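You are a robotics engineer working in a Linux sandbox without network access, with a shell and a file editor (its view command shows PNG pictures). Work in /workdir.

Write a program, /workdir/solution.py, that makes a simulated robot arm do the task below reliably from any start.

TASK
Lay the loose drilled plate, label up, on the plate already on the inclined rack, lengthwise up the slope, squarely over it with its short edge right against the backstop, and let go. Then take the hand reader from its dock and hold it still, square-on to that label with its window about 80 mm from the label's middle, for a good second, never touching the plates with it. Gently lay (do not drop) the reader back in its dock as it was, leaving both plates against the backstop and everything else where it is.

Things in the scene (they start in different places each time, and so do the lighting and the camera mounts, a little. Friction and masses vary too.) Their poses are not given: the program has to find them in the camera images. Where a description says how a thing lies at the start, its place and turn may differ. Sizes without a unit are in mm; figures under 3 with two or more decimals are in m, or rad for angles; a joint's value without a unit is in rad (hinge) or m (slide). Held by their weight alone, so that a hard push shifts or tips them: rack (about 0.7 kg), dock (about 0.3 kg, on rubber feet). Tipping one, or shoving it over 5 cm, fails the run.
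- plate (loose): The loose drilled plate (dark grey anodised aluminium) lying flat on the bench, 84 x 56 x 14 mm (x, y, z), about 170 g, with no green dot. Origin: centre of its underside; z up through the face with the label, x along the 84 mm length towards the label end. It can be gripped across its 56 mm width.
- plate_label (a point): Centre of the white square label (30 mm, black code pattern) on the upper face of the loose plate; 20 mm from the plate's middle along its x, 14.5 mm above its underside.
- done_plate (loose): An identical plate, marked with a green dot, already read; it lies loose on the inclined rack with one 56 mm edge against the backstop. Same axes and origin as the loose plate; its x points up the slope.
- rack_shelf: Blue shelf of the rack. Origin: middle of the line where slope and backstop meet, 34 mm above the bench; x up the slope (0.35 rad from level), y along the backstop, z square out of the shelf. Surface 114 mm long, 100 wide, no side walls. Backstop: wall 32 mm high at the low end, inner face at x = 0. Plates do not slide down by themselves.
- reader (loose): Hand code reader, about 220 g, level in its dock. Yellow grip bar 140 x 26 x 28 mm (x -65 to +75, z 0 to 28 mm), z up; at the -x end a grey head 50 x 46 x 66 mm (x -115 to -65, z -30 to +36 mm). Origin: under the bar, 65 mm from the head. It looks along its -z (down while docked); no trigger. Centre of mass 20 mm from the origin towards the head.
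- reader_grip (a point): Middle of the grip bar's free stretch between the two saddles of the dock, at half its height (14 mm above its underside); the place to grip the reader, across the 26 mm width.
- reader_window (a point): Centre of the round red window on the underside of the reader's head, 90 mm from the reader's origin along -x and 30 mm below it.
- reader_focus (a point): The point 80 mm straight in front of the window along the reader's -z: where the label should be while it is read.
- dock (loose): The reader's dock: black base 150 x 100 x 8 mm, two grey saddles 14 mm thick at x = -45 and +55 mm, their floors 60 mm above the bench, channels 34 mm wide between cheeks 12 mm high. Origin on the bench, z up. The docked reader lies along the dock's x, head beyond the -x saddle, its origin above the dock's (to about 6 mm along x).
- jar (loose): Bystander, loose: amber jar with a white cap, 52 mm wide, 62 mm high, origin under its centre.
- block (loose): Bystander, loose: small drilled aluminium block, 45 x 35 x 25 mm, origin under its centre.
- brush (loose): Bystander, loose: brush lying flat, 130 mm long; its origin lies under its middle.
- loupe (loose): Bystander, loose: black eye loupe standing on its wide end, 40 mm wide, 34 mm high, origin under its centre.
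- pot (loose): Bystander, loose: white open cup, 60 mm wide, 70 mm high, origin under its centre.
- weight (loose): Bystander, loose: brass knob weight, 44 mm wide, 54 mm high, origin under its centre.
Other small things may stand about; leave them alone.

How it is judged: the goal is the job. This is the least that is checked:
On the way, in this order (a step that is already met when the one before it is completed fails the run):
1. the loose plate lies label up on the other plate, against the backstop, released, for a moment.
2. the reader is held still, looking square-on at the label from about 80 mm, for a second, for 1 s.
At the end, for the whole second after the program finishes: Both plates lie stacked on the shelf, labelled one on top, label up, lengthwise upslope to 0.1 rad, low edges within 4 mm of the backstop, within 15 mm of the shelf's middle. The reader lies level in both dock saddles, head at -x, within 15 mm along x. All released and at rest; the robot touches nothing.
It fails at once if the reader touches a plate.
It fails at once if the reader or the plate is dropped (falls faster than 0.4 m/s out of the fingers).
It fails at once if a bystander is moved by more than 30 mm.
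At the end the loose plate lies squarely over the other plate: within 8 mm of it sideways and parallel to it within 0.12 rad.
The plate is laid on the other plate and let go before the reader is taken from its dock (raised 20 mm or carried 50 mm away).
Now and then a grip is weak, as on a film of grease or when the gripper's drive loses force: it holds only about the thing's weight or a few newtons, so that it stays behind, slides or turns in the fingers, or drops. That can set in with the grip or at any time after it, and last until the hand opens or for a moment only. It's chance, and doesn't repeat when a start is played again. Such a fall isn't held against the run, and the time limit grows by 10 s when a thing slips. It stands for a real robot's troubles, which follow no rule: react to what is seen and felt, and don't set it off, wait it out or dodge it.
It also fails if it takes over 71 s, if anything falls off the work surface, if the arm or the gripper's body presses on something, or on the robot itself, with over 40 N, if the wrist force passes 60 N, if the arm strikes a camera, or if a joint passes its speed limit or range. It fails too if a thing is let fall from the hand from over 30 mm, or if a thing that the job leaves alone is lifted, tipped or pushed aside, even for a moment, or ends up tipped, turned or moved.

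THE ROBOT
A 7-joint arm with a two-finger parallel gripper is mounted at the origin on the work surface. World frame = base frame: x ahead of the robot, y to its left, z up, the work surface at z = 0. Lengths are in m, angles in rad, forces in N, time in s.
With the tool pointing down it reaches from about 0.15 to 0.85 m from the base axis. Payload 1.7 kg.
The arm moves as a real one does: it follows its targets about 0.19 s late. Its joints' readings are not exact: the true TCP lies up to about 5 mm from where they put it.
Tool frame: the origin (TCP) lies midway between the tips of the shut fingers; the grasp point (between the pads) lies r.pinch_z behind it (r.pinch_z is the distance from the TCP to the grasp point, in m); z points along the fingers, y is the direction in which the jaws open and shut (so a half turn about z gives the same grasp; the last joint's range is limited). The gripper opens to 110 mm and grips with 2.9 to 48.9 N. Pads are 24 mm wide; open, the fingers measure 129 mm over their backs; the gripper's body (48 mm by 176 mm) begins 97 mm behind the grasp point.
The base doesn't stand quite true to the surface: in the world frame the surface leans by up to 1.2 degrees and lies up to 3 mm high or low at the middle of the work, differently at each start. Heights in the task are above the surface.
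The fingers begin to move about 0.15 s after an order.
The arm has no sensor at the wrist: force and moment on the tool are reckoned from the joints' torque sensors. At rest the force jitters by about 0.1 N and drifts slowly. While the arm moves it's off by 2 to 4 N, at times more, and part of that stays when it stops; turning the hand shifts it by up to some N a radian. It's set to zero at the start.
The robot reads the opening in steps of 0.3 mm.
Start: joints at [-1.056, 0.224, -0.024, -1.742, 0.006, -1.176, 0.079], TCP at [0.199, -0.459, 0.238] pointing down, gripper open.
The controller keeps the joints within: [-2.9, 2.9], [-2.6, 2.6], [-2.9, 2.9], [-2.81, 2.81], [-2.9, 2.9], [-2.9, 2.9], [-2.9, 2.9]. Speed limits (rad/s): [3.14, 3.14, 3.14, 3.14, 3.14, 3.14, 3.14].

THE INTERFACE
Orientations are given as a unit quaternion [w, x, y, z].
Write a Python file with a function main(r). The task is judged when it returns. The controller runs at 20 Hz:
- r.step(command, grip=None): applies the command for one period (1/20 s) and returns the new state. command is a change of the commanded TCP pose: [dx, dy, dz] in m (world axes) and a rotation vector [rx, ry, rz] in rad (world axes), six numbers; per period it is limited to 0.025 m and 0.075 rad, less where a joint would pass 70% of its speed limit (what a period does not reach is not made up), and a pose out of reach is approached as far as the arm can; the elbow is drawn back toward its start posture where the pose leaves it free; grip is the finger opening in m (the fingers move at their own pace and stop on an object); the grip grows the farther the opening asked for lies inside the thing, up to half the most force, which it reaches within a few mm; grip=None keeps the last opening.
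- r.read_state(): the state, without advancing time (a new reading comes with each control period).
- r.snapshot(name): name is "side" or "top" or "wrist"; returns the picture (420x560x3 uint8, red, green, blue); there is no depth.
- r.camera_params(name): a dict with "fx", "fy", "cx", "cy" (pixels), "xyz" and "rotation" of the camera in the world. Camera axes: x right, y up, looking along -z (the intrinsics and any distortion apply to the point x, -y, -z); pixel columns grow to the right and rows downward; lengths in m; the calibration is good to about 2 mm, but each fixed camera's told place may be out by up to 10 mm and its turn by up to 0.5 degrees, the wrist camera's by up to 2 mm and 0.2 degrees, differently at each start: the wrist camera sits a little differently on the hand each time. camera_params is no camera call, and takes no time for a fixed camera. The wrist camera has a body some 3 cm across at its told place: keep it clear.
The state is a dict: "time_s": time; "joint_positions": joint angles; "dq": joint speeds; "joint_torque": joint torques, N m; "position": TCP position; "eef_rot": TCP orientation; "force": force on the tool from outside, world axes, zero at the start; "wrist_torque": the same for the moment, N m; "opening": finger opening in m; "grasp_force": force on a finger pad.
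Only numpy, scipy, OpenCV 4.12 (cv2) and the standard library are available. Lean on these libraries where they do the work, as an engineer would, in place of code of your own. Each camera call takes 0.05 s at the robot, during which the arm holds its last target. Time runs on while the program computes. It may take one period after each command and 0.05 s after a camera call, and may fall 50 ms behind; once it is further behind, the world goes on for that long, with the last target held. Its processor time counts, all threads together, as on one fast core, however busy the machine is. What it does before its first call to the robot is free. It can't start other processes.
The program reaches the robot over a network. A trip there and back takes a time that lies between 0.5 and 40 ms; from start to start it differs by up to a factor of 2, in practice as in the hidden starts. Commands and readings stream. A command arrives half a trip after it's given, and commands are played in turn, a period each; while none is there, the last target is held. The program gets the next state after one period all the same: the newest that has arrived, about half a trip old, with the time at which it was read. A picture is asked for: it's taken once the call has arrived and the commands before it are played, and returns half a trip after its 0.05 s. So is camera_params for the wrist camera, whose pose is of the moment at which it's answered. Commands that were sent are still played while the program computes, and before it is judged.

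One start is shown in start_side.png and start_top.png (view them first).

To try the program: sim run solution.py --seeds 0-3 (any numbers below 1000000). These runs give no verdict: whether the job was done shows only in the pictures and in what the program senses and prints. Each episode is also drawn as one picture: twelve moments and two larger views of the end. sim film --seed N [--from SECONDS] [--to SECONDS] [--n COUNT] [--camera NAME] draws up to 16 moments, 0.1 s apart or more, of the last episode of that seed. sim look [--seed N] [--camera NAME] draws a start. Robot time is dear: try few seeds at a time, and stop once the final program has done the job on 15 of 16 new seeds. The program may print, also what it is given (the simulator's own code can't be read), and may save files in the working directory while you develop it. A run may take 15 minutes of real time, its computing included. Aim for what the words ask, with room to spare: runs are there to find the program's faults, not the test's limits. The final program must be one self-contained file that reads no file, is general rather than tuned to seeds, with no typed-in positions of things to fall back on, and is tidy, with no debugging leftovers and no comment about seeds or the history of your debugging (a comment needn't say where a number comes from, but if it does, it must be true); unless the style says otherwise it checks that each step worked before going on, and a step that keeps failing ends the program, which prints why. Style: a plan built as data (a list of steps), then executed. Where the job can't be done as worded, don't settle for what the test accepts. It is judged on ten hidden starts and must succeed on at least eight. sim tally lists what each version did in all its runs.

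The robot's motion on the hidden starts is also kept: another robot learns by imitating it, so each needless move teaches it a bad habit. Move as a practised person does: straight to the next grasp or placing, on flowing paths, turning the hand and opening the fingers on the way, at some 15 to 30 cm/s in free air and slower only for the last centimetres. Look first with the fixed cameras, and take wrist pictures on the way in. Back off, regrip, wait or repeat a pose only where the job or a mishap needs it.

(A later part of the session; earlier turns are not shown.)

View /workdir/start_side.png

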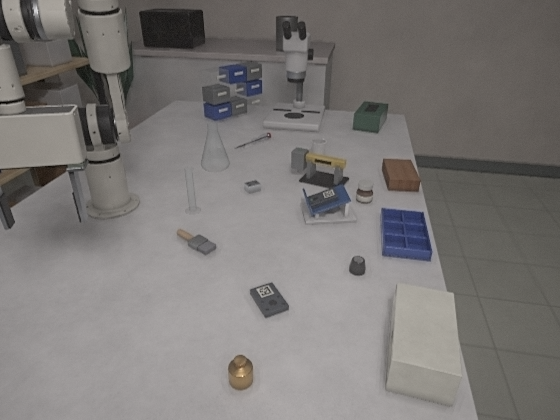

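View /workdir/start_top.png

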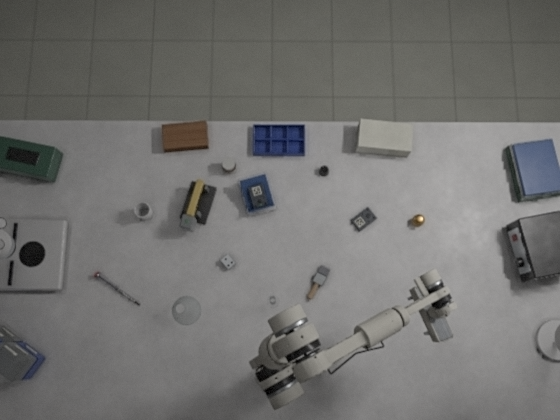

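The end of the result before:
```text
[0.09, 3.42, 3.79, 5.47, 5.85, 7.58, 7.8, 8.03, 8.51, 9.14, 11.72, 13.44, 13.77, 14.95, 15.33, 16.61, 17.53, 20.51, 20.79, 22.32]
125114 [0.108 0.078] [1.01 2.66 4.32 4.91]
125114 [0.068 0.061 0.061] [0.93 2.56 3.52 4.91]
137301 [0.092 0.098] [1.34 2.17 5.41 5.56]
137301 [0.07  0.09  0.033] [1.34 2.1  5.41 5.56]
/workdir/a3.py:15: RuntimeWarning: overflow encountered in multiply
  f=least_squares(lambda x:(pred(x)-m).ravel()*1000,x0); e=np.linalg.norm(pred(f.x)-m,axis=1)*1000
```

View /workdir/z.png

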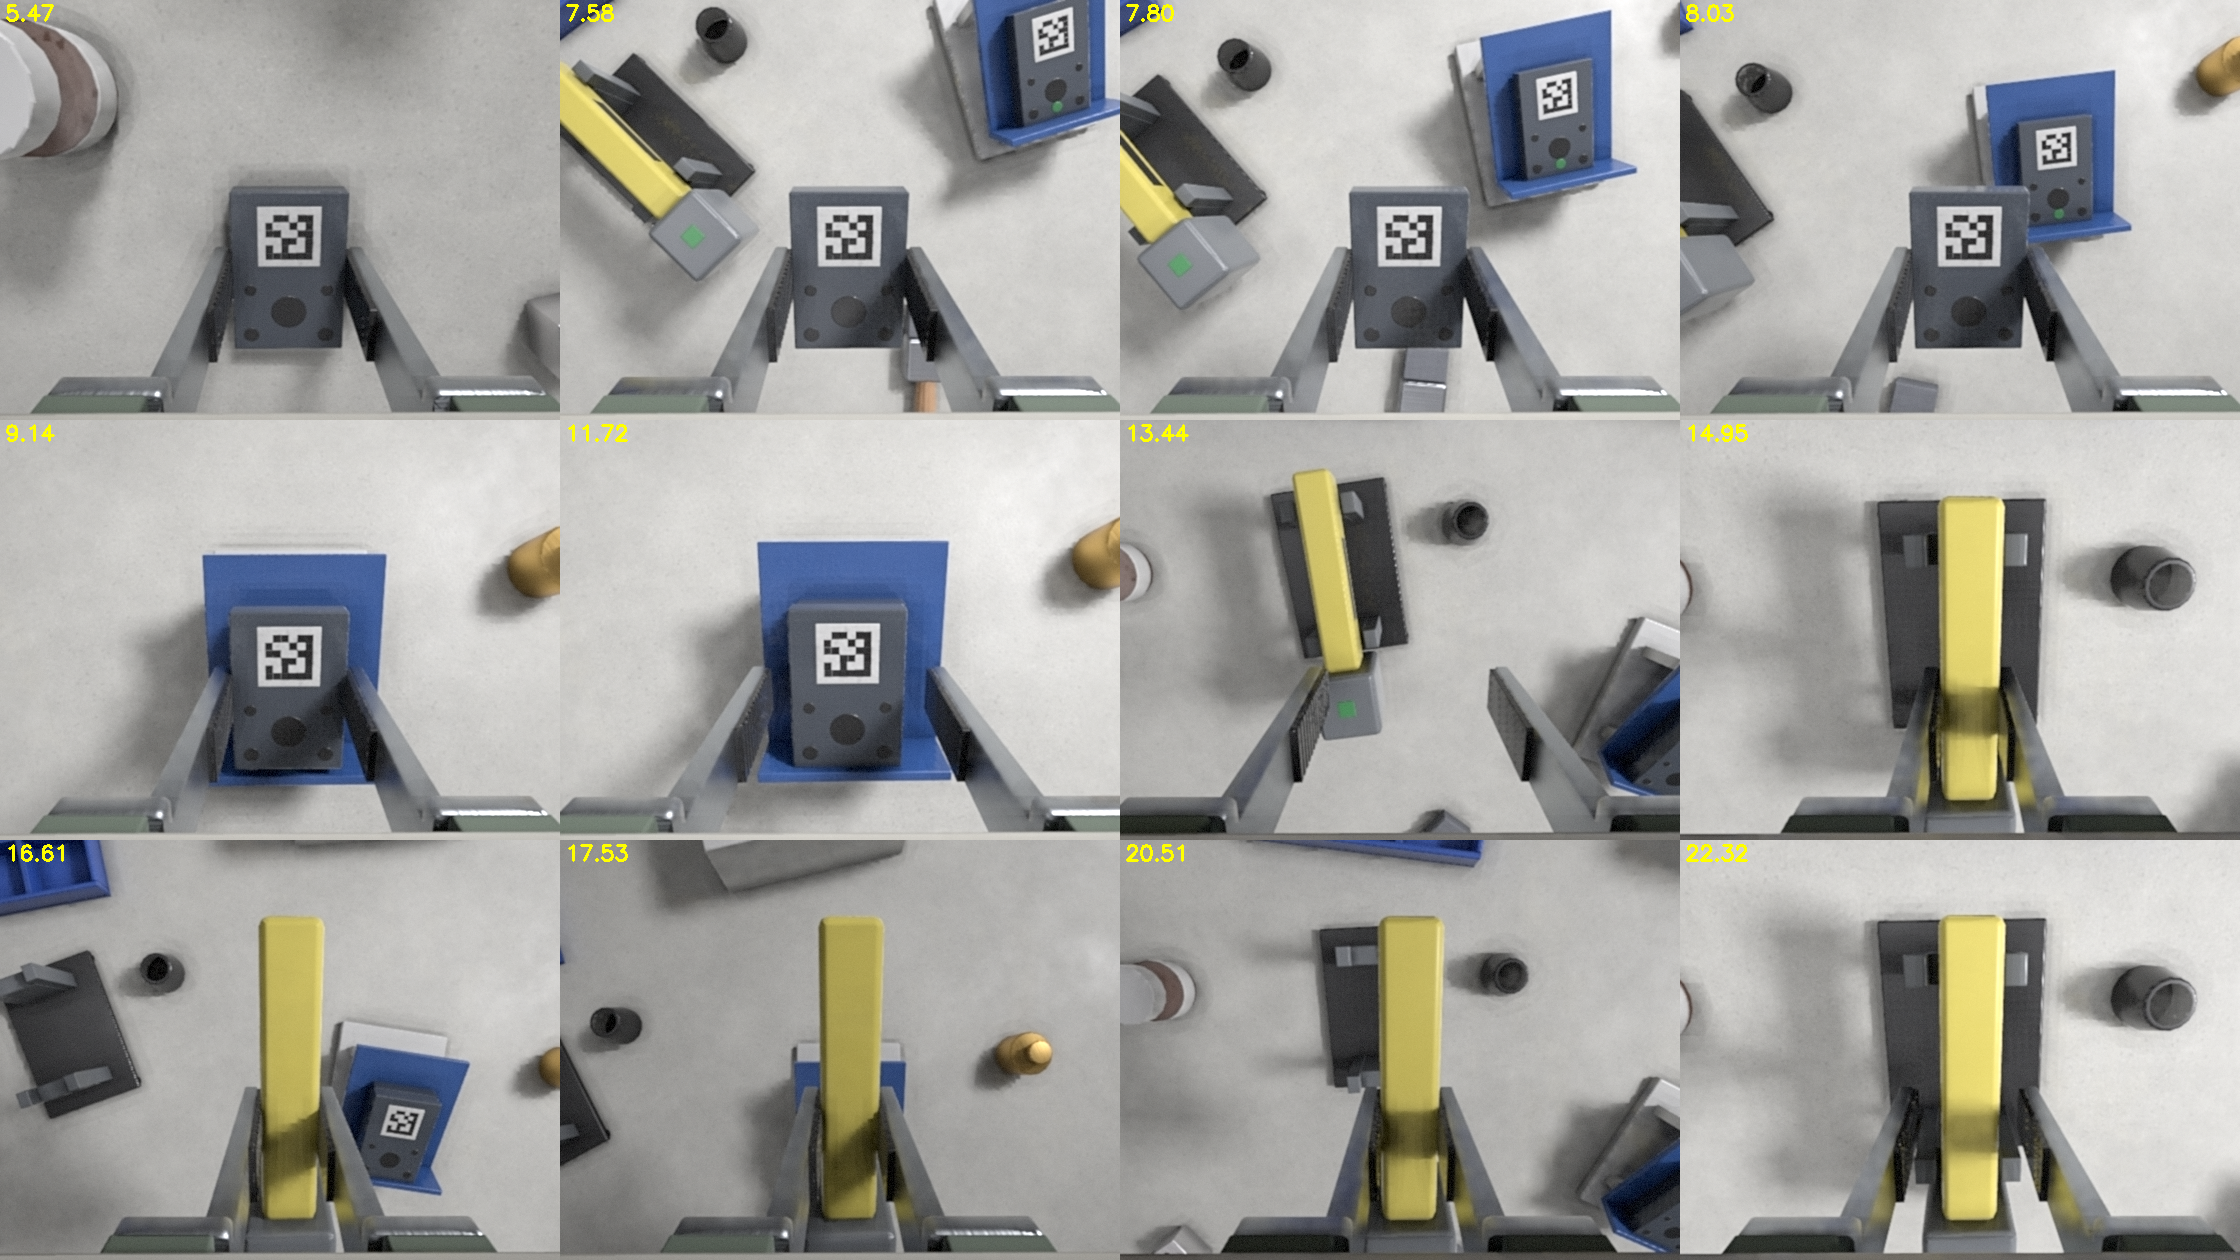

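```bash
cd /workdir; python3 - <<'E'
s=open('task.py').read()
s=s[:s.index('class Arm:')]
s=s.replace("FAST, NEAR, CREEP = 0.27, 0.07, 0.012","FAST, NEAR, CREEP = 0.27, 0.08, 0.015").replace("TURN_LENGTH = 0.22","TURN_LENGTH = 0.24")
s=s.replace('''FLIP =''','''LAGS = np.array([0.10, 0.14, 0.175, 0.22, 0.315])  # the arm is at the mean of its targets of so long ago
FLIP =''')
a=s.index('class Failure'); b=s.index('def wrap')
s=s[:a]+'''class Failure(Exception):
    """A step did not work."""


'''+s[b:]
s=s.replace('''    twist = np.abs(points[1:, 3] - wrist_middle(points[1:]))
    d[:, 3:] *= TURN_LENGTH * np.interp(twist, (WRIST_FREE, WRIST_FREE + 0.25), (1, 2.2))[:, None]
    length = np.maximum(np.linalg.norm(d[:, :3], axis=1), np.linalg.norm(d[:, 3:], axis=1))
''','''    twist = points[:, 3] - wrist_middle(points)
    turning = np.maximum(np.linalg.norm(d[:, 3:], axis=1),
                         np.abs(np.diff(twist)) * np.interp(np.abs(twist[1:]), (WRIST_FREE, WRIST_FREE + 0.25), (1, 2)))
    length = np.maximum(np.linalg.norm(d[:, :3], axis=1), TURN_LENGTH * turning)
''')
s+='''class Arm:
    """Moves the hand frame along timed paths and takes wrist pictures on the way."""

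    def __init__(self, r):
        self.r = r
        self.history = deque([r.read_state()], maxlen=12)
        self.lens = r.camera_params("wrist")
        self.mount = inv(self.hand) @ camera_pose(self.lens)
        self.target = coordinates(self.hand)
        self.targets = deque([self.target], maxlen=12)  # one for each state in the history
        self.grip = None
        self.carrying = None  # width of the thing in the fingers

    @property
    def state(self):
        return self.history[-1]

    @property
    def hand(self):
        return pose_from_quat(self.state["position"], self.state["eef_rot"]) @ FLIP

    @property
    def goal(self):
        return from_coordinates(self.target)

    def note(self, state):
        if state["time_s"] > self.state["time_s"] + 1e-4:
            self.history.append(state)
            self.targets.append(self.target)

    def send(self, q):
        """One period towards the coordinates q, within what the controller passes on whole."""
        step = q - self.target
        twist = step[3] - (wrist_middle(q) - wrist_middle(self.target))
        step /= max(1.0, np.linalg.norm(step[:3]) / 0.021, np.linalg.norm(step[3:]) / 0.074, abs(twist) / 0.075)
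        rotation = rotvec_of(from_coordinates(self.target + step) @ inv(self.goal))
        self.target = self.target + step
        self.note(self.r.step(np.r_[step[:3], rotation], self.grip))
        if self.carrying and self.state["opening"] < self.carrying - 0.005:
            self.carrying = None
            raise Failure("it slipped out of the fingers")

    def resync(self):
        """The controller drops what a period cannot reach: notice that, so that it is commanded again."""
        times, targets = [s["time_s"] for s in self.history], np.array(self.targets)
        expected = np.array([np.interp(times[-1] - LAGS, times, column).mean() for column in targets.T])
        error = coordinates(self.hand, self.target[3]) - expected
        ahead = self.target - expected
        if any(np.linalg.norm(error[part]) > slack + 0.2 * np.linalg.norm(ahead[part])
               for part, slack in ((slice(0, 3), 4 * MM), (slice(3, 6), 0.025))):
            log("RESYNC", self.state["time_s"], error * 1000)
            self.target = self.target + error
            self.targets = deque(targets + error, maxlen=12)

    def hold(self, seconds, until=lambda: False):
        """Stay put until a condition is met; False if the time runs out first."""
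        for _ in range(round(seconds / PERIOD)):
            if until():
                return True
            self.send(self.target)
        return until()

    def at_rest(self):
        return np.linalg.norm(self.history[-2]["position"] - self.state["position"]) < 0.3 * MM

    def resisted(self, direction, force):
        """Has the force against a direction just risen? Its level is of no use: it drifts by newtons."""
        felt = [-s["force"] @ direction for s in self.history]
        return felt[-1] - np.median(felt[-8:-1]) > force

    def glide(self, route, look=None, at=(), feel=None):
        """Follow route() without stopping. Returns True if it ended on contact.

        look(picture) is called at the path lengths `at` (mm; negative ones count back from the end),
        and the rest of the path is bent towards whatever route() ends at after it.
        feel = (force, mm) stops the hand where such a force meets it on that last stretch of the path.
        """
        path, times = plan_path(self.target, route())
        run = np.r_[0, np.cumsum(np.linalg.norm(np.diff(path[:, :3], axis=0), axis=1))] / MM
        due = sorted(np.interp([s if s > 0 else run[-1] + s for s in at if abs(s) < run[-1]], run, times))
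        heading = unit(path[-1, :3] - path[-2, :3])
        now, looked, end = 0.0, -1.0, times[-1] + (LAGS[-1] if feel else 0)
        while now < end or np.abs(path[-1] - self.target).max() > 1e-6:
            # The target stands still during a picture: the periods on either side make up for it.
            soon = bool(due) and due[0] < now + PERIOD
            now += PERIOD * (1.3 if soon or now - looked < 2.5 * PERIOD else 1)
            self.send(np.array([np.interp(now, times, column) for column in path.T]))
            here = np.interp(now, times, run)
            if feel and run[-1] - here < feel[1]:
                if self.resisted(heading, feel[0]):
                    ahead = max((self.target[:3] - self.state["position"]) @ heading, 0)
                    self.send(self.target - np.r_[heading * ahead, 0, 0, 0])
                    return True
            elif now < times[-1]:
                self.resync()
            if soon:
                looked, due = now, [t for t in due if t > now + 2 * PERIOD]
                look(self.picture())
                ramp = np.clip((run - here) / (0.5 * (run[-1] - here) + 1e-6), 0, 1)
                ramp[-1] = 1
                path += ramp[:, None] * (coordinates(route()[-1].pose, path[-1, 3]) - path[-1])
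        return False

    def move(self, *vias, feel=None):
        return self.glide(lambda: vias, feel=feel)

    def close(self, width):
        """Grip a thing of a known width; False if the grip is not firm or not on it."""
        self.grip = width - 0.015
        firm = self.hold(1.0, lambda: min(s["grasp_force"] for s in list(self.history)[-2:]) > FIRM)
        log("closed", self.state["time_s"], self.state["opening"], self.state["grasp_force"], *offset(self.goal, self.hand))
        if firm and abs(self.state["opening"] - width) < 0.004:
            self.carrying = width
        return self.carrying is not None

    def open(self, width):
        self.carrying, self.grip = None, width
        self.hold(1.2, lambda: self.state["opening"] > width - 0.012)

    def picture(self):
        image = self.r.snapshot("wrist")
        self.note(self.r.read_state())
        times = [s["time_s"] for s in self.history]
        taken = max(times[-1] - EXPOSURE, times[0])
        turns = Rotation.from_quat([s["eef_rot"] for s in self.history], scalar_first=True)
        hand = pose(CubicSpline(times, [s["position"] for s in self.history])(taken),
                    Slerp(times, turns)(taken).as_rotvec()) @ FLIP
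        return Picture(image, self.lens, hand @ self.mount, self.own_solids(hand), hand)

    def own_solids(self, hand):
        """The gripper's body, its fingers and their carriages as boxes."""
        half = self.state["opening"] / 2 / MM
        boxes = [((-24, -88, 107), (24, 88, 160))]
        for side in (-1, 1):
            for x, y, z in ((13, (half, half + 11), -1), (20, (half + 3, half + 45), 92)):
                boxes.append(((-x, min(side * y[0], side * y[1]), z), (x, max(side * y[0], side * y[1]), 110)))
        return [(hand, np.multiply(lo, MM), np.multiply(hi, MM)) for lo, hi in boxes]

    def overview(self):
        params = self.r.camera_params("top")
        return Picture(self.r.snapshot("top"), params, camera_pose(params))


'''
s=s.replace("LAGS =","FIRM = 18.0               # N on a pad\nLAGS =")
open('arm.py','w').write(s)
s=open('vis.py').read()
s=s.replace("camera, occluders=()):","camera, occluders=(), hand=None):").replace("        self.occluders = list(occluders)\n","        self.occluders = list(occluders)\n        self.hand = hand\n")
s=s.replace('''def find_reader(picture):
    return find(picture, READER, tint(picture, YELLOW, 25), (5, 0, 28), [shift(z=60)], 3)
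''','''def find_reader(picture, postures):
    return find(picture, READER, tint(picture, YELLOW, 25), (5, 0, 14), postures, 3)
''')
s+='''

def find_loose_plate_close_up(picture):
    """The pose of a plate without a green dot, however it lies, from the corners of its label; or None."""
    grey = np.uint8(picture.rgb.mean(2))
    light = cv2.adaptiveThreshold(grey, 1, cv2.ADAPTIVE_THRESH_MEAN_C, cv2.THRESH_BINARY, 41, -8)
    lens = np.array([[picture.focal[0], 0, picture.centre[0]], [0, picture.focal[1], picture.centre[1]], [0, 0, 1]])
    corners = np.array([(35, 15, 14.5), (35, -15, 14.5), (5, -15, 14.5), (5, 15, 14.5)]) * MM
    best = Fit(None, SUPPORT, 0)
    for contour in cv2.findContours(light, cv2.RETR_LIST, cv2.CHAIN_APPROX_SIMPLE)[0]:
        hull = cv2.convexHull(contour)
        quad = cv2.approxPolyDP(hull, 0.04 * cv2.arcLength(hull, True), True)
        if len(quad) != 4 or not 300 < cv2.contourArea(quad) < 8000:
            continue
        for k in range(4):
            pixels = np.roll(quad[:, 0], k, 0).astype(float)
            for rotation, place in zip(*cv2.solvePnPGeneric(corners, pixels, lens, None, flags=cv2.SOLVEPNP_IPPE)[1:3]):
                guess = picture.camera @ pose(place.ravel(), rotation.ravel())
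                if not guess[2, 2] > 0.3:
                    continue
                fit = picture.fit(PLATE_FACE, guess, ANYHOW, reaches=(7, 5, 3, 2))
                if fit.support > best.support and fit.count > 55 and not has_green_dot(picture, fit.pose):
                    best = fit
    return best.pose


def has_green_dot(picture, T):
    red, green, blue = sample(picture.rgb, picture.project(apply(T, np.array([[(-33, 0, 14)]]) * MM)))[0, 0]
    return green > 1.2 * max(red, blue)
'''
s=s.replace('''TO_LIGHT =''','''SUPPORT = 0.65  # the share of a model's edges that a good fit finds

# The doubt in a guessed pose, along and about the thing's own axes (mm, rad).
STANDING = (10, 10, 8, 0.007, 0.007, 0.1)
ON_SHELF = (1, 5, 1.5, 0.003, 0.003, 0.05)
IN_HAND = (2, 1, 4, 0.005, 0.15, 0.005)
ANYHOW = (15, 15, 15, 0.2, 0.2, 0.2)

TO_LIGHT =''')
open('vis.py','w').write(s)
E
cat > job.py <<'E'
# ---------------------------------------------------------------- the job

TRAVEL_HEIGHT = 0.15      # of the fingertips, clear of the docked reader with a plate in the hand
READER_HEIGHT = 0.18      # the same with the reader's head hanging below them
PLATE_WIDTH, BAR_WIDTH = 0.056, 0.026
PLATE_OPENING, BAR_OPENING = 0.080, 0.056
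PLATE_GRASP = shift(z=4)  # fingertips clear of whatever the plate lies on
LABEL = shift(x=20, z=14.5)
READER_FOCUS = shift(x=-90, z=-110)
READING_TIME = 1.4
DOCKED = shift(z=60)
# The reader on the bench, resting on the edge of its head and the end of its bar.
UPRIGHT = shift(z=15.7) @ turn(pitch=0.21)


def log(*a):
    print(*[np.round(x, 3) if isinstance(x, (np.ndarray, float)) else x for x in a])


def raised(T, height):
    up = T.copy()
    up[2, 3] = max(height, T[2, 3])
    return up


def apart(A, B):
    """Horizontal distance in mm."""
    return np.linalg.norm((A - B)[:2, 3]) / MM


def standing(T, pitch=0.0):
    return pose(T[:3, 3], (0, 0, yaw_of(T))) @ turn(pitch=pitch)


class Job:
    """What is known of the scene, and the steps that change it."""

    def __init__(self, r):
        self.arm = Arm(r)
        self.at = {}              # poses of "plate", "shelf", "reader" and "dock"
        self.seen = set()         # which of them the wrist camera has measured
        self.astray = set()       # which of them may lie anyhow after a mishap
        self.done_on_shelf = shift(x=42)
        self.reader_in_dock = None
        self.in_hand = None       # pose of the held thing in the hand frame
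        self.first_fit = None     # ... as it was fitted in the picture right after gripping
        self.slid = False
        self.label_read = False

    # ---- seeing

    @property
    def done(self):
        return self.at["shelf"] @ self.done_on_shelf

    def sight(self, picture, name, model, others=(), least=40, reach=36):
        """Measure a thing near where it is thought to be."""
        guess = self.at[name]
        if len(picture.outline(model, guess, others).points) < least:
            return False
        known = name in self.seen
        guesses = [pose(guess[:3, 3], (0, 0, yaw)) @ pose(-guess[:3, 3]) @ guess
                   for yaw in ((0,) if known else (-0.07, 0, 0.07))]
        start = picture.search(model, guesses, 6 if known else reach, 2, 2, others)[1]
        if name in self.astray:
            fit = picture.fit(model, start, ANYHOW, others, reaches=(7, 5, 3, 2))
        else:
            fit = picture.fit(model, start, STANDING, others, prior=standing(guess, -SLOPE * (name == "shelf")))
        log(self.arm.state["time_s"], name, *offset(guess, fit.pose), fit.support, fit.count)
        if fit.support < SUPPORT or fit.count < least:
            return False
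        if not self.seen:
            # The top camera's error is nearly the same for everything that it has found.
            error = pose(np.r_[(fit.pose - guess)[:2, 3], 0])
            self.at = {other: error @ T for other, T in self.at.items()}
        self.at[name] = fit.pose
        self.seen.add(name)
        return True

    def sight_rack(self, picture, others):
        if not self.sight(picture, "shelf", SHELF, others + solids(PLATE, self.done), 30):
            return False
        if len(picture.outline(PLATE_FACE, self.done, others).points) >= 45:
            start = picture.search(PLATE_FACE, [self.done], 8, 2, 2, others)[1]
            fit = picture.fit(PLATE_FACE, start, ON_SHELF, others, prior=self.done)
            place, angles = offset(self.at["shelf"], fit.pose)
            log("   done on shelf", place, angles, fit.support, fit.count)
            if fit.support > SUPPORT:
                self.done_on_shelf = shift(42, place[1]) @ turn(yaw=angles[2])
                self.seen.add("done")
        return True

    def sight_docked_reader(self, picture):
        before = self.at["reader"]
        if not self.sight(picture, "reader", READER):
            return False
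        if "dock" not in self.seen:
            self.at["dock"] = self.at["reader"] @ inv(before) @ self.at["dock"]
        if apart(self.at["reader"], self.at["dock"]) < 40:
            self.sight(picture, "dock", DOCK, solids(READER, self.at["reader"]), 35, 12)
            log("   reader in dock", *offset(self.at["dock"], self.at["reader"]))
        return True

    def sight_held(self, picture, model):
        """Follow the held thing in the fingers. Returns its pose in the world."""
        fit = picture.fit(model, picture.hand @ self.first_fit, IN_HAND)
        if fit.support < 0.75:
            pivots = [picture.hand @ shift(z=8 + drop) @ turn(pitch=angle) @ shift(z=-8) @ self.first_fit
                      for angle in np.arange(-0.9, 0.91, 0.1) for drop in (0, -6, -12)]
            start = picture.search(model, pivots, 2, 2, 2)[1]
            if start is not None:
                fit = max(fit, picture.fit(model, start, IN_HAND), key=lambda f: f.support)
        now = inv(picture.hand) @ fit.pose
        moved, turned = offset(self.first_fit, now)
        log(self.arm.state["time_s"], "held", moved, turned, fit.support, fit.count, self.arm.state["grasp_force"])
        if fit.support > SUPPORT and (np.linalg.norm(moved) > 2.5 or abs(turned[1]) > 0.06):
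            log("SLID")
            self.in_hand = self.in_hand @ inv(self.first_fit) @ now
            self.first_fit, self.slid = now, True
        return picture.hand @ self.in_hand

    # ---- moving

    def way_out(self, height=TRAVEL_HEIGHT):
        """Straight back along the fingers, bending upwards to the travel height."""
        here = self.arm.goal
        return [Via(raised(here @ shift(z=40), height), FAST, 0.07)] if here[2, 3] < height - 0.01 else []

    def reach(self, grasp, look):
        """Bring the open fingers around a thing, measuring it on the way in."""
        place, angles = offset(grasp(), self.arm.goal)
        above = np.hypot(*place[:2]) < 10 + 0.2 * place[2] and np.linalg.norm(angles) < 0.2
        start = self.way_out()

        def route():
            T = grasp()
            if above:
                return [Via(T @ shift(z=0.4 * max(place[2], 0)), FAST, 0.02), Via(T, NEAR)]
            over = raised(T @ shift(z=95), TRAVEL_HEIGHT + 0.01)
            return start + [Via(over, FAST, 0.08), Via(T @ shift(z=18)), Via(T, NEAR)]

        self.arm.glide(route, look, (-115, -38))

    def take(self, name, model, width):
        """Close the fingers and note how the thing sits in them."""
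        arm = self.arm
        if not arm.close(width):
            raise Failure(f"no firm grip: {arm.state['grasp_force']:.0f} N at {arm.state['opening'] / MM:.0f} mm")
        picture = arm.picture()
        fit = picture.fit(model, self.at[name], (3, 3, 3, 0.007, 0.007, 0.05))
        log("take", *offset(self.at[name], fit.pose), fit.support, fit.count)
        if fit.support < SUPPORT:
            raise Failure(f"the {name} is not where it should be in the fingers")
        self.first_fit = inv(picture.hand) @ fit.pose
        # The fingers centre what they grip, so any sideways offset is the camera mount's.
        sideways = shift(y=-self.first_fit[1, 3] / MM)
        log("side", sideways[1, 3] / MM)
        arm.mount, self.first_fit = sideways @ arm.mount, sideways @ self.first_fit
        self.in_hand, self.slid = self.first_fit, False

    def set_down(self, seat, start, look=None, at=()):
        """Lower the held thing onto the pose seat(), until it is felt to rest there."""
        def route():
            def hand_for(z):
                return seat() @ shift(z=z) @ inv(self.in_hand)

            room = max(offset(seat(), self.arm.goal @ self.in_hand)[0][2], 0) if not start else np.inf
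            return start + [Via(hand_for(z), speed, blend) for z, speed, blend in
                            ((95, FAST, 0.06), (22, FAST, 0), (3, NEAR, 0)) if z < room] + [Via(hand_for(-4), CREEP)]

        felt = self.arm.glide(route, look, at, feel=(3.5, 9))
        log("touch", self.arm.state["time_s"], felt, *offset(seat(), self.arm.hand @ self.in_hand))

    # ---- the steps

    def survey(self):
        top = self.arm.overview()
        found = {"shelf": find_rack(top), "reader": find_reader(top, [DOCKED])}
        taken = [T @ shift(x=x) for (_, T), x in zip(found.values(), (50, 0)) if T is not None]
        found["plate"] = find_plate(top, lambda point: all(apart(pose(point), T) > 70 for T in taken))
        for name, (score, T) in found.items():
            if score < LIKELY:
                raise Failure(f"the top camera does not show the {name}")
            self.at[name] = T
        self.at["dock"] = self.at["reader"] @ inv(DOCKED)

    def grip_plate(self):
        arm, sightings = self.arm, []
        arm.grip = PLATE_OPENING
        self.reach(lambda: self.at["plate"] @ PLATE_GRASP,
                   lambda picture: sightings.append(self.sight_plate(picture)))
        if sightings and not any(sightings):
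            raise Failure("the wrist camera does not show the plate")
        self.take("plate", PLATE_FACE, PLATE_WIDTH)

    def sight_plate(self, picture):
        return self.sight(picture, "plate", PLATE_FACE if "plate" in self.astray else PLATE)

    def lay_plate(self):
        arm, origin = self.arm, self.at["plate"]

        def look(picture):
            plate = self.sight_held(picture, PLATE_FACE)
            if self.slid and apart(plate, origin) < 10 and apart(origin, self.done) > 40:
                self.set_down(lambda: origin, [])
                raise Failure("the plate slides in the fingers")
            self.sight_rack(picture, solids(PLATE, plate))

        # It comes down a little way up the slope, clear of the backstop, and is then slid home.
        on_rack = apart(origin, self.done) < 40
        start = [Via(arm.goal @ shift(z=25), FAST, 0.01)] if on_rack else self.way_out()
        self.set_down(lambda: self.done @ shift(x=4, z=14), start, look, (25, -205, -145, -32))
        if "shelf" not in self.seen:
            raise Failure("the wrist camera does not show the rack")
        gap = offset(self.done, arm.hand @ self.in_hand)[0][0]
        push = pose(-self.at["shelf"][:3, 0] * (gap + 1.2) * MM)
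        felt = arm.move(Via(push @ arm.goal, CREEP), feel=(4.5, np.inf))
        log("stop", arm.state["time_s"], felt, *offset(self.done, arm.hand @ self.in_hand))
        self.at["plate"] = arm.hand @ self.in_hand
        arm.open(PLATE_OPENING)

    def check_stack(self):
        picture = self.arm.picture()
        self.astray.add("plate")
        if not (self.sight_plate(picture) and self.sight_rack(picture, solids(PLATE, self.at["plate"]))):
            raise Failure("the plate is not seen on the rack")
        place, angles = offset(self.done @ shift(z=14), self.at["plate"])
        log("STACK", place, angles)
        if place[0] > 2.5 or abs(place[1]) > 4 or abs(place[2]) > 5 or np.linalg.norm(angles) > 0.06:
            raise Failure(f"the plate lies {place.round(1)} mm and {angles.round(2)} rad off its place")

    def reader_grasp(self):
        """Near the centre of mass, so that its weight does not turn it, but clear of the saddle."""
        x = offset(self.at["dock"], self.at["reader"])[0][0] if apart(self.at["dock"], self.at["reader"]) < 40 else 0
        return self.at["reader"] @ shift(x=max(-19, -20 - x), z=0)

    def grip_reader(self):
        arm, sightings = self.arm, []

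        def look(picture):
            sightings.append(self.sight_docked_reader(picture))
            arm.grip = BAR_OPENING

        self.reach(self.reader_grasp, look)
        if sightings and not any(sightings):
            raise Failure("the wrist camera does not show the reader")
        if self.reader_in_dock is None:
            self.reader_in_dock = shift(x=offset(self.at["dock"], self.at["reader"])[0][0]) @ DOCKED
        self.take("reader", READER, BAR_WIDTH)

    def read_label(self):
        arm = self.arm
        if self.label_read:
            return

        def look(picture):
            self.sight_held(picture, READER)
            if self.slid or arm.state["grasp_force"] < FIRM / 2:
                self.dock_reader()
                raise Failure("the grip on the reader is weak")

        label = self.done @ shift(z=14) @ inv(self.done) @ self.done
        label[:3, 3] = self.at["plate"][:3, 3]
        reading = label @ LABEL @ inv(READER_FOCUS) @ inv(self.in_hand)
        start = self.way_out(READER_HEIGHT)
        arm.glide(lambda: start + [Via(reading)], look, (25, 100, -70))
        arm.hold(0.8, arm.at_rest)
        log("READ", arm.state["time_s"], *offset(self.at["plate"] @ LABEL, arm.hand @ self.in_hand @ READER_FOCUS))
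        arm.hold(READING_TIME)
        look(arm.picture())
        self.label_read = True

    def dock_reader(self):
        arm = self.arm

        def seat():
            return self.at["dock"] @ self.reader_in_dock

        over_dock = apart(arm.goal @ self.in_hand, seat()) < 10
        start = [] if over_dock else self.way_out(READER_HEIGHT) + [Via(raised(seat() @ inv(self.in_hand), READER_HEIGHT), FAST, 0.07)]
        self.set_down(seat, start, lambda picture: self.sight_held(picture, READER), (-130, -45))
        self.at["reader"] = arm.hand @ self.in_hand
        arm.open(BAR_OPENING)

    def check_docked(self):
        self.astray.add("reader")
        if not self.sight_docked_reader(self.arm.picture()):
            raise Failure("the reader is not seen in the dock")
        place, angles = offset(self.at["dock"] @ DOCKED, self.at["reader"])
        log("DOCKED", place, angles)
        if abs(place[0]) > 11 or abs(place[1]) > 5.5 or abs(place[2]) > 6 or np.abs(angles[1:]).max() > 0.08:
            raise Failure(f"the reader lies {place.round(1)} mm and {angles.round(2)} rad off its place")

    def withdraw(self):
        self.arm.move(Via(self.arm.goal @ shift(z=70)))
        self.arm.hold(0.6, self.arm.at_rest)

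    # ---- after a mishap

    def let_go(self, opening):
        """Open the fingers and give a fallen thing time to come to rest."""
        self.arm.open(opening)
        self.arm.hold(0.3)

    def search(self, name, close_up, from_above):
        """Find a thing again: from where the hand is, from higher up, then with the top camera."""
        arm = self.arm
        self.astray.add(name)
        here = arm.goal
        high = standing(raised(here, 0.25))
        aside = high.copy()
        aside[:2, 3] = 0.28 * unit(here[:2, 3])
        for move in (None, high):
            if move is not None:
                arm.move(*self.way_out(), Via(move))
                arm.hold(0.3)
            T = close_up(arm.picture())
            if T is not None:
                self.at[name] = T
                log("FOUND", name, T[:3, 3], Rotation.from_matrix(T[:3, :3]).as_euler("ZYX"))
                return
        for move in (None, aside):
            if move is not None:
                arm.move(Via(move))
                arm.hold(0.3)
            score, T = from_above(arm.overview())
            log("top", score)
            if score > LIKELY:
                self.at[name] = T
                self.seen.discard(name)
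                return
        raise Failure(f"the {name} is nowhere to be seen the right way up")

    def recover_plate(self):
        self.let_go(PLATE_OPENING)
        self.search("plate", find_loose_plate_close_up,
                    lambda top: find_plate(top, lambda point: apart(pose(point), self.done) > 55))

    def recover_reader(self):
        def close_up(picture):
            score, T = find_reader(picture, [DOCKED, UPRIGHT])
            guesses = [self.at["reader"]] + ([T] if T is not None else [])
            fit = max((picture.fit(READER, T, ANYHOW, reaches=(9, 7, 5, 3, 2)) for T in guesses), key=lambda f: f.support)
            log("close up", score, fit.support, fit.count)
            return fit.pose if fit.support > SUPPORT and fit.count > 40 else None

        self.let_go(BAR_OPENING)
        self.search("reader", close_up, lambda top: find_reader(top, [DOCKED, UPRIGHT]))


# ---------------------------------------------------------------- the plan

# When a step fails, `recover` is run and the plan goes on from the step named `again`.
Step = namedtuple("Step", "name action recover again")

PLAN = [
    Step("survey the bench", Job.survey, None, "survey the bench"),
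    Step("grip the plate", Job.grip_plate, Job.recover_plate, "grip the plate"),
    Step("lay the plate on the rack", Job.lay_plate, Job.recover_plate, "grip the plate"),
    Step("check the stack", Job.check_stack, Job.recover_plate, "grip the plate"),
    Step("grip the reader", Job.grip_reader, Job.recover_reader, "grip the reader"),
    Step("read the label", Job.read_label, Job.recover_reader, "grip the reader"),
    Step("lay the reader in its dock", Job.dock_reader, Job.recover_reader, "grip the reader"),
    Step("check the dock", Job.check_docked, Job.recover_reader, "grip the reader"),
    Step("withdraw", Job.withdraw, None, "withdraw"),
]
TRIES = 3


def execute(plan, job):
    names = [step.name for step in plan]
    failures = Counter()
    index = 0
    while index < len(plan):
        step = plan[index]
        try:
            step.action(job)
            index += 1
        except Failure as why:
            failures[step.name] += 1
            print(f"{job.arm.state['time_s']:.1f} s: could not {step.name}: {why}")
            if failures[step.name] == TRIES:
                raise Failure(f"could not {step.name} in {TRIES} tries") from why
            if step.recover:
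                step.recover(job)
            index = names.index(step.again)


def main(r):
    cv2.setNumThreads(1)
    try:
        execute(PLAN, Job(r))
        print("Done: the plate is stacked and read, and the reader is back in its dock.")
    except Failure as why:
        print(f"Giving up: {why}")
E
sed -i 's/import deque, namedtuple/import Counter, deque, namedtuple/; /^from dataclasses/d' vis.py
cat vis.py arm.py job.py hook.py > dev.py; sim run dev.py --seeds 1-4
```

```text
seed 1: ran (25.99 s, 0.38 s of it while the program computed)
  peaks (forces smoothed over 0.04 s; joint_speed as a share of its limit): {'wrist_N': 17.59, 'joint_speed': 0.55}
  printed:
    4.083 plate [14.245 12.093 -0.989] [-0.     0.003  0.002] 0.993 136
    4.467 plate [ 1.142  0.47  -2.563] [-0.001 -0.     0.002] 0.912 136
    closed 5.317 0.056 24.446 [ 0.326 -0.412  0.681] [-0.    -0.001  0.   ]
    take [-0.193  1.009  2.492] [-0.001  0.001 -0.002] 0.875 88
    side -1.364
    5.783 held [-0.561 -0.081 -5.917] [-0.     0.003  0.001] 0.909 88 0.0
    SLID
    5.8 s: could not lay the plate on the rack: it slipped out of the fingers
    FOUND plate [ 0.5    0.413 -0.001] [-1.716  0.008 -0.002]
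    closed 7.683 0.056 24.447 [ 0.516 -0.419  0.496] [-0.    -0.001  0.   ]
    take [ 0.103 -0.467 -0.055] [-0.003 -0.001 -0.001] 0.92 88
    side 0.045
    8.142 held [ 0.158 -0.026  0.145] [-0.001 -0.004  0.   ] 0.898 88 24.436
    10.267 held [-0.045  0.087  0.046] [ 0.    -0.009 -0.002] 0.943 88 24.434
    10.267 shelf [ 1.811 -2.774 -5.082] [0.015 0.005 0.023] 0.901 71
       done on shelf [42.741 -0.645  1.527] [-0.001  0.001  0.008] 0.886 88
    10.642 held [-0.118  0.103 -0.044] [-0.001 -0.008 -0.   ] 0.966 88 24.434
    10.642 shelf [0.07  0.415 1.205] [-0.004 -0.001  0.005] 1.0 66
       done on shelf [42.354 -1.48   1.087] [-0.     0.     0.004] 0.932 88
    11.325 held [-0.454  0.09  -0.449] [-0.001  0.001  0.002] 0.932 88 24.437
    11.325 shelf [-0.844 -0.587 -0.58 ] [-0.    -0.003 -0.   ] 0.978 46
    touch 11.975 True [0.488 0.951 1.626] [-0.001 -0.    -0.004]
    stop 12.725 False [-0.612  0.738 16.721] [-0.002 -0.002 -0.004]
    13.108 plate [-1.123  0.069 -0.66 ] [0.003 0.021 0.002] 0.966 88
    13.108 shelf [-1.455 -0.214  2.464] [0.    0.007 0.005] 0.8 60
    STACK [-0.373  0.807 -0.127] [ 0.001  0.013 -0.006]
    14.792 reader [-0.099 -7.672 -2.212] [-0.002 -0.     0.094] 0.441 68
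    15.175 reader [ 0.587 -2.544 -0.259] [-0.     0.003  0.038] 0.886 88
    15.175 dock [ 3.98   1.073 -2.093] [ 0.001  0.001 -0.011] 0.923 52
       reader in dock [-4.003 -1.034 62.092] [-0.001 -0.001  0.011]
    closed 16.075 0.026 24.449 [-0.065  0.648  1.008] [-0.001 -0.001 -0.003]
    take [0.498 0.622 0.166] [-0.     0.     0.001] 0.938 48
    side -0.037
    16.525 held [ 0.074  0.002 -0.148] [ 0.    -0.001 -0.   ] 0.94 50 24.449
    16.85 held [ 0.011  0.004 -0.397] [0.    0.001 0.   ] 0.94 50 24.449
    18.033 held [-0.492  0.174 -1.571] [-0.     0.032  0.001] 0.936 47 24.45
    READ 18.783 [-0.455  1.488  0.724] [-0.002 -0.012  0.003]
    20.267 held [-0.146  0.022 -1.361] [-0.     0.024 -0.001] 0.957 47 24.449
    21.95 held [-0.344 -0.15  -2.048] [ 0.     0.02  -0.001] 0.939 49 24.449
    22.483 held [-0.027 -0.01  -0.482] [0.    0.002 0.   ] 0.939 49 24.449
    touch 23.233 True [-0.068  0.684  2.208] [-0.001 -0.    -0.004]
    23.667 reader [-0.211  0.323  0.728] [ 0.021  0.019 -0.   ] 1.0 55
    23.667 dock [-0.081  0.674  1.053] [-0.001 -0.001  0.   ] 0.919 37
       reader in dock [-4.115  0.269 61.888] [ 0.021  0.02  -0.005]
    DOCKED [-4.115  0.269  1.888] [ 0.021  0.02  -0.005]
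    Done: the plate is stacked and read, and the reader is back in its dock.
    rec 137301
seed 2: ran (30.07 s, 0.45 s of it while the program computed)
  peaks (forces smoothed over 0.04 s; joint_speed as a share of its limit): {'wrist_N': 10.78, 'joint_speed': 0.53}
  printed:
    3.9 plate [ 6.345  4.584 -7.755] [-0.004 -0.     0.016] 0.838 136
    4.283 plate [0.409 0.484 1.919] [-0.001 -0.003 -0.003] 0.86 136
    closed 5.133 0.056 24.441 [0.301 0.246 0.416] [ 0.    -0.001  0.   ]
    take [ 0.129 -0.132 -1.162] [-0.005 -0.001  0.004] 0.932 88
    side 0.363
    5.6 held [ 0.008 -0.035  0.008] [-0.003 -0.     0.   ] 0.932 88 24.439
    8.833 held [0.212 0.017 0.52 ] [-0.    -0.001 -0.009] 0.943 88 24.438
    8.833 shelf [-7.806 -2.855  4.109] [ 0.016 -0.001  0.018] 1.0 82
       done on shelf [42.526 -1.113  1.026] [ 0.001  0.    -0.004] 1.0 88
    9.217 held [ 0.102 -0.025  0.411] [-0.     0.004 -0.008] 0.943 88 24.438
    9.217 shelf [-0.326  0.115  0.293] [-0.001  0.     0.001] 1.0 55
       done on shelf [42.842 -1.132  1.803] [ 0.001  0.001 -0.007] 0.988 85
    9.9 held [-0.03  -0.093  0.232] [-0.     0.009 -0.007] 0.966 88 24.44
    9.9 shelf [ 0.322 -0.141 -0.312] [-0.006  0.     0.002] 1.0 46
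    touch 10.65 True [1.077 0.309 0.201] [ 0.002 -0.002 -0.   ]
    stop 11.45 False [-1.021 -0.775 14.724] [-0.001 -0.002 -0.001]
    11.833 plate [-0.81   0.534  0.337] [ 0.015  0.011 -0.011] 0.989 88
    11.833 shelf [-1.678  1.463  0.69 ] [ 0.006 -0.003 -0.015] 0.951 61
    STACK [-0.069 -0.965  0.263] [0.008 0.013 0.003]
    13.217 reader [-3.749 -2.148 -2.71 ] [ 0.012 -0.003  0.035] 0.727 88
    13.217 dock [ 1.51   1.114 -1.202] [-0.008  0.004  0.005] 0.875 48
       reader in dock [-1.748 -1.582 61.185] [ 0.008 -0.004 -0.005]
    13.65 reader [-0.999  0.593  1.543] [-0.011 -0.003 -0.   ] 0.886 88
    13.65 dock [-0.792  0.633  0.269] [-0.003 -0.001 -0.   ] 0.889 45
       reader in dock [-1.924 -1.812 62.455] [ 0.    -0.006 -0.005]
    closed 14.5 0.026 24.394 [0.361 0.136 0.734] [ 0.    -0.001  0.   ]
    take [-0.146 -0.049  0.818] [ 0.    -0.002 -0.   ] 0.88 50
    side 0.195
    14.967 held [ 0.28   0.006 -0.425] [ 0.    -0.014  0.001] 0.836 55 24.374
    15.3 held [ 0.301 -0.005 -0.82 ] [ 0.    -0.013  0.   ] 0.764 55 24.374
    15.933 held [-0.133 -0.231 -4.354] [ 0.     0.024 -0.002] 0.9 50 24.374
    SLID
    16.817 held [ 0.231 -0.088  0.458] [ 0.    -0.015 -0.001] 0.86 50 24.374
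    17.4 held [1.362 0.143 2.585] [-0.001 -0.069  0.003] 0.794 63 24.375
    SLID
    touch 18.1 True [1.346 0.31  3.111] [ 0.002 -0.004 -0.   ]
    18.4 s: could not read the label: the grip on the reader is weak
    close up 0.9719623 1.0 66
    FOUND reader [0.607 0.087 0.06 ] [-0.298 -0.02   0.068]
    closed 19.808 0.026 23.904 [ 0.243 -0.251  0.295] [-0.001 -0.     0.   ]
    take [-0.019  0.327  0.073] [-0. -0. -0.] 0.857 49
    side -0.56
    20.275 held [ 0.282 -0.042 -0.547] [ 0.    -0.013  0.001] 0.782 55 23.854
    20.608 held [ 0.16  -0.018 -0.654] [ 0.    -0.007  0.   ] 0.759 58 23.854
    21.192 held [-0.017 -0.273 -4.58 ] [ 0.     0.021 -0.001] 0.737 57 23.854
    SLID
    22.083 held [ 0.051 -0.066  0.509] [ 0.    -0.006 -0.001] 0.774 53 23.854
    22.667 held [-0.135  0.313  4.309] [-0.    -0.016 -0.   ] 0.818 55 23.854
    SLID
    touch 23.367 True [ 0.633 -0.078  2.96 ] [ 0.001 -0.002 -0.   ]
    23.7 s: could not read the label: the grip on the reader is weak
    close up 0.9685011 0.982 55
    FOUND reader [0.607 0.085 0.06 ] [-0.297 -0.013  0.024]
    closed 24.883 0.026 24.411 [ 0.241 -0.322  0.347] [-0.    -0.001  0.   ]
    take [ 0.075 -0.706  0.188] [ 0.    -0.002  0.   ] 0.816 49
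    side 0.355
    25.35 held [ 0.077  0.005 -0.306] [ 0.    -0.004  0.   ] 0.837 49 24.409
    25.683 held [-0.028  0.006 -0.516] [ 0.     0.004 -0.001] 0.837 49 24.408
    26.267 held [ 0.375 -0.372 -4.95 ] [ 0.    -0.001  0.001] 0.808 52 24.408
    SLID
    27.1 held [-0.052 -0.051  0.505] [ 0.     0.001 -0.001] 0.808 52 24.408
    27.683 held [1.198 0.194 2.551] [-0.001 -0.05   0.003] 0.817 60 24.408
    SLID
    touch 28.383 True [1.365 0.212 3.121] [ 0.001 -0.004 -0.   ]
    28.7 s: could not read the label: the grip on the reader is weak
    Giving up: could not read the label in 3 tries
    rec 109327
seed 3: ran (34.53 s, 0.55 s of it while the program computed)
  peaks (forces smoothed over 0.04 s; joint_speed as a share of its limit): {'wrist_N': 28.91, 'joint_speed': 0.5}
  printed:
    3.875 plate [-14.591   5.062  -0.747] [0.002 0.004 0.03 ] 0.934 136
    4.208 plate [ 0.103  0.256 -0.753] [ 0.002  0.002 -0.001] 0.897 136
    closed 5.058 0.056 24.451 [ 0.427 -0.308  0.65 ] [-0.    -0.001  0.   ]
    take [ 0.159 -0.396 -0.557] [ 0.004  0.004 -0.   ] 0.943 88
    side 0.089
    5.533 held [-0.283  0.01  -0.36 ] [ 0.002  0.008 -0.   ] 0.92 88 24.434
    7.117 held [-0.458  0.009 -4.818] [ 0.001 -0.005 -0.002] 0.966 88 24.445
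    SLID
    7.117 shelf [ 2.19  -2.047 -6.022] [ 0.018 -0.003  0.024] 0.901 71
       done on shelf [42.113  2.42   0.896] [ 0.    -0.001 -0.011] 0.943 88
    7.45 held [-0.059  0.037 -0.063] [ 0.001 -0.001 -0.001] 0.943 88 24.445
    7.45 shelf [0.074 0.197 1.055] [-0.003 -0.002  0.004] 0.957 70
       done on shelf [41.963  2.104  0.781] [ 0.    -0.001 -0.008] 0.955 88
    8.083 held [-0.049  0.073 -0.082] [ 0.001 -0.004 -0.001] 0.909 88 24.447
    8.083 shelf [-0.38  -0.306  2.108] [-0.004  0.004  0.002] 1.0 45
    RESYNC 8.133 [ -0.392   4.771   6.622 -14.278   1.405   1.671]
    touch 8.633 True [ 0.422 -1.926 -1.808] [-0.    -0.004  0.001]
    stop 9.383 False [ 5.518 -3.219 11.065] [-0.002 -0.017  0.002]
    9.817 plate [-0.289  0.369  0.455] [0.016 0.001 0.   ] 0.932 88
    9.817 shelf [ 5.608 -2.409 -3.311] [ 0.003 -0.008  0.002] 0.905 63
    STACK [-0.291 -0.521  0.5  ] [ 0.01  -0.008  0.001]
    RESYNC 9.867 [ 0.131 -2.079 -6.041  2.222  0.782 -1.141]
    11.65 reader [ 7.464 -0.358 -7.899] [ 0.005 -0.009  0.054] 0.675 80
    11.65 dock [ 3.065  0.395 -0.085] [-0.004  0.009  0.019] 0.889 45
       reader in dock [-3.595 -0.556 60.054] [ 0.004 -0.009 -0.019]
    12.083 reader [-1.101  0.152  1.404] [-0.005  0.002  0.003] 0.886 88
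    12.083 dock [-0.795  0.176  0.944] [ 0.    -0.006  0.004] 0.896 48
       reader in dock [-3.571 -0.547 60.526] [-0.001 -0.001 -0.019]
    closed 12.933 0.026 24.401 [0.083 0.211 0.397] [0.    0.001 0.001]
    take [-0.171  0.065  1.727] [-0.    -0.004 -0.001] 0.855 55
    side 0.098
    13.4 held [ 0.441  0.013 -0.245] [-0.    -0.017  0.   ] 0.855 55 24.386
    13.733 held [ 1.078 -0.073 -1.407] [-0.    -0.045  0.002] 0.794 63 24.385
    14.975 held [ 2.21  -0.737 -9.05 ] [ 0.001 -0.079  0.008] 0.683 60 24.386
    SLID
    RESYNC 15.025 [-0.767 -7.039  0.484 -5.539  7.293 -0.379]
    RESYNC 16.275 [  2.7    13.614  -0.064   9.123 -15.469   2.327]
    16.458 held [-0.092 -0.195 -0.02 ] [ 0.    -0.004 -0.   ] 0.678 59 24.386
    17.092 held [0.086 0.478 6.02 ] [-0.001  0.012 -0.003] 0.783 60 24.385
    SLID
    touch 17.542 True [-0.354 -6.805 10.202] [-0.001  0.01  -0.003]
    17.9 s: could not read the label: the grip on the reader is weak
    close up 0.7151669 0.986 74
    FOUND reader [ 0.525 -0.415  0.06 ] [-0.226 -0.009 -0.516]
    RESYNC 18.408 [-1.942 -6.259 -0.498 -3.214  8.652  0.023]
    19.142 reader [ 0.209 -0.774  0.565] [-0.016 -0.013 -0.009] 0.919 111
    19.142 dock [-0.516  0.114 -0.127] [-0.002  0.002 -0.002] 0.962 52
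       reader in dock [-2.992 -9.957 67.586] [-0.532 -0.02  -0.008]
    19.775 reader [-0.398  1.17   0.127] [0.007 0.002 0.007] 0.886 88
       reader in dock [-3.377 -8.883 67.094] [-0.525 -0.016 -0.002]
    closed 20.675 0.026 24.195 [ 0.165 -0.47   0.511] [-0.    -0.001 -0.   ]
    take [ 0.201 -0.036  0.356] [ 0.     0.002 -0.001] 0.918 49
    side -0.442
    21.142 held [-0.204  0.032  0.207] [-0.     0.009 -0.   ] 0.836 55 24.202
    21.475 held [-0.179  0.001  0.569] [ 0.     0.004 -0.   ] 0.855 55 24.202
    22.658 held [-0.51  -0.417 -3.644] [ 0.     0.041 -0.004] 0.735 49 24.199
    SLID
    RESYNC 22.758 [-0.785 -6.294  0.897 -4.767  5.711 -8.994]
    RESYNC 24.058 [  2.783  13.501  -0.122   9.705 -11.766   7.615]
    24.2 held [ 0.925 -1.192 -9.812] [ 0.001  0.008 -0.002] 0.863 51 24.2
    SLID
    24.783 held [ 0.113  0.039 -0.109] [-0.    -0.006  0.   ] 0.882 51 24.2
    RESYNC 25.033 [-1.381 -6.901  3.36  -4.591  5.29   2.391]
    touch 25.933 False [-0.498 -0.277 -7.874] [ 0.     0.001 -0.001]
    26.3 s: could not read the label: the grip on the reader is weak
    close up 0.9320852 1.0 55
    FOUND reader [ 0.526 -0.404  0.055] [-0.209 -0.036  0.009]
    closed 27.492 0.026 24.449 [-0.797 -0.355 -3.901] [ 0.     0.    -0.001]
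    take [-0.019 -0.768  0.014] [ 0.     0.001 -0.   ] 0.878 49
    side 0.373
    27.958 held [-0.069  0.003  0.03 ] [0.    0.001 0.   ] 0.978 45 24.449
    28.292 held [ 0.019 -0.04  -0.571] [0. 0. 0.] 0.837 49 24.449
    29.525 held [-0.235 -0.233 -3.566] [ 0.     0.041 -0.003] 0.735 49 24.449
    SLID
    RESYNC 29.625 [-1.315 -5.806 -3.384 -4.904  6.251  0.988]
    31.108 held [  0.369  -1.29  -10.566] [ 0.     0.027 -0.004] 0.843 51 24.449
    SLID
    RESYNC 31.208 [ 1.015  7.908 -0.296  2.702 -9.979 -0.066]
    31.692 held [ 0.089  0.048 -0.05 ] [-0.    -0.008  0.   ] 0.882 51 24.449
    touch 32.842 False [ 0.18  -2.364 -4.22 ] [0.    0.004 0.001]
    33.2 s: could not read the label: the grip on the reader is weak
    Giving up: could not read the label in 3 tries
    rec 87003
seed 4: ran (27.16 s, 0.57 s of it while the program computed)
  peaks (forces smoothed over 0.04 s; joint_speed as a share of its limit): {'wrist_N': 12.74, 'joint_speed': 0.26}
  printed:
    2.392 plate [ 0.674 16.729  0.391] [0.004 0.006 0.031] 0.874 135
    2.725 plate [ 0.35   0.332 -2.618] [-0.004 -0.     0.003] 0.816 136
    closed 3.575 0.056 26.042 [ 0.383 -0.489  0.889] [-0.001 -0.001  0.   ]
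    take [ 0.019 -0.467  2.072] [-0.     0.004  0.   ] 0.909 88
    side 0.036
    4.033 held [-0.189  0.004 -0.196] [-0.     0.006 -0.001] 0.898 88 24.44
    5.958 held [-0.068  0.013  0.023] [ 0.001  0.002 -0.002] 0.943 88 24.439
    5.958 shelf [-9.062 -2.593  1.752] [0.001 0.001 0.023] 1.0 31
    6.242 held [-0.053  0.011 -0.044] [ 0.    -0.    -0.003] 0.92 88 24.438
    6.242 shelf [-0.846  2.236  0.296] [0.005 0.003 0.005] 1.0 44
       done on shelf [42.943  3.141  1.817] [ 0.001  0.001 -0.005] 1.0 60
    6.817 held [-0.083 -0.02  -0.11 ] [ 0.    -0.001 -0.002] 0.909 88 24.44
    6.817 shelf [ 2.43  -1.17  -0.598] [ 0.004 -0.003 -0.003] 1.0 46
    touch 7.567 True [ 0.568 -0.071  0.331] [-0.    -0.001  0.   ]
    stop 8.317 False [-0.701 -0.353 15.022] [ 0.    -0.002 -0.   ]
    8.7 plate [-0.747 -0.171 -0.278] [ 0.002  0.02  -0.002] 0.943 88
    8.7 shelf [-1.491 -0.665  0.42 ] [-0.006  0.003  0.002] 0.967 61
    STACK [ 0.01  -0.027  0.452] [ 0.008  0.016 -0.004]
    10.475 reader [-2.376 -1.045 -1.28 ] [-0.004 -0.002  0.063] 0.747 79
    10.475 dock [-0.799  1.911  0.244] [ 0.006  0.005 -0.01 ] 0.891 46
       reader in dock [ 0.537 -1.533 59.77 ] [-0.006 -0.005  0.01 ]
    10.908 reader [-0.841 -0.414  0.486] [ 0.002  0.001 -0.002] 0.864 88
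    10.908 dock [-0.82  -0.646 -0.92 ] [-0.003  0.    -0.   ] 0.909 44
       reader in dock [ 0.514 -1.474 61.171] [-0.002 -0.004  0.008]
    closed 11.808 0.026 24.436 [ 0.437 -0.095  0.833] [ 0.    -0.001  0.   ]
    take [-0.043 -0.136  1.236] [ 0.    -0.001  0.002] 0.857 49
    side 0.054
    12.275 held [ 0.107 -0.006 -0.047] [ 0.    -0.006 -0.   ] 0.889 45 24.439
    12.608 held [ 0.022 -0.016 -0.254] [ 0.    -0.001 -0.   ] 0.894 47 24.439
    13.692 held [ 0.128 -0.255 -4.142] [0.    0.011 0.   ] 0.755 49 24.439
    SLID
    15.025 held [ 1.835 -0.45  -2.638] [-0.001 -0.069  0.004] 0.763 59 24.439
    SLID
    15.608 held [0.099 0.349 3.258] [-0.001 -0.026  0.003] 0.733 60 24.439
    SLID
    touch 16.308 True [ 0.697 -0.02   2.538] [ 0.001 -0.002 -0.   ]
    16.7 s: could not read the label: the grip on the reader is weak
    close up 0.963396 0.97 66
    FOUND reader [ 0.56  -0.042  0.06 ] [-0.213  0.006  0.076]
    closed 18.017 0.027 24.366 [ 0.227 -0.231  0.361] [-0.001 -0.     0.   ]
    take [0.357 0.497 0.893] [-0.  0.  0.] 0.837 49
    side -0.729
    18.483 held [ 0.467 -0.085 -0.787] [ 0.    -0.021  0.003] 0.727 55 24.364
    18.817 held [ 1.74  -0.215 -2.434] [ 0.    -0.072  0.006] 0.73 63 24.364
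    SLID
    19.45 held [ 0.175 -0.218 -1.798] [-0.    -0.011  0.002] 0.733 60 24.364
    19.925 held [ 0.109 -0.084 -0.721] [-0.    -0.01   0.002] 0.705 61 24.366
    touch 20.975 True [ 0.523 -0.614 -1.743] [-0.    -0.002 -0.001]
    21.3 s: could not read the label: the grip on the reader is weak
    close up 0.96105075 1.0 63
    FOUND reader [ 0.56  -0.044  0.061] [-0.214 -0.003  0.064]
    closed 22.692 0.027 24.256 [ 0.251 -0.113  0.317] [-0. -0.  0.]
    take [ 0.214 -0.206 -0.057] [0.    0.    0.001] 0.745 55
    side 0.117
    23.15 held [ 0.194 -0.018 -0.36 ] [ 0.    -0.009  0.001] 0.745 55 24.254
    23.525 held [ 1.73  -0.212 -2.695] [ 0.    -0.068  0.006] 0.719 64 24.254
    SLID
    24.158 held [ 0.151 -0.091 -0.719] [ 0.001 -0.014  0.002] 0.672 61 24.252
    24.633 held [-1.318  0.167  1.86 ] [ 0.     0.056 -0.004] 0.727 55 24.254
    touch 25.483 True [ 0.72  -0.493  0.197] [-0.    -0.002 -0.   ]
    25.8 s: could not read the label: the grip on the reader is weak
    Giving up: could not read the label in 3 tries
    rec 128913
seed 1 drawn, picture: /workdir/pics/film_20_1.png
seed 2 drawn, picture: /workdir/pics/film_20_2.png
seed 3 drawn, picture: /workdir/pics/film_20_3.png
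seed 4 drawn, picture: /workdir/pics/film_20_4.png
4 run
```

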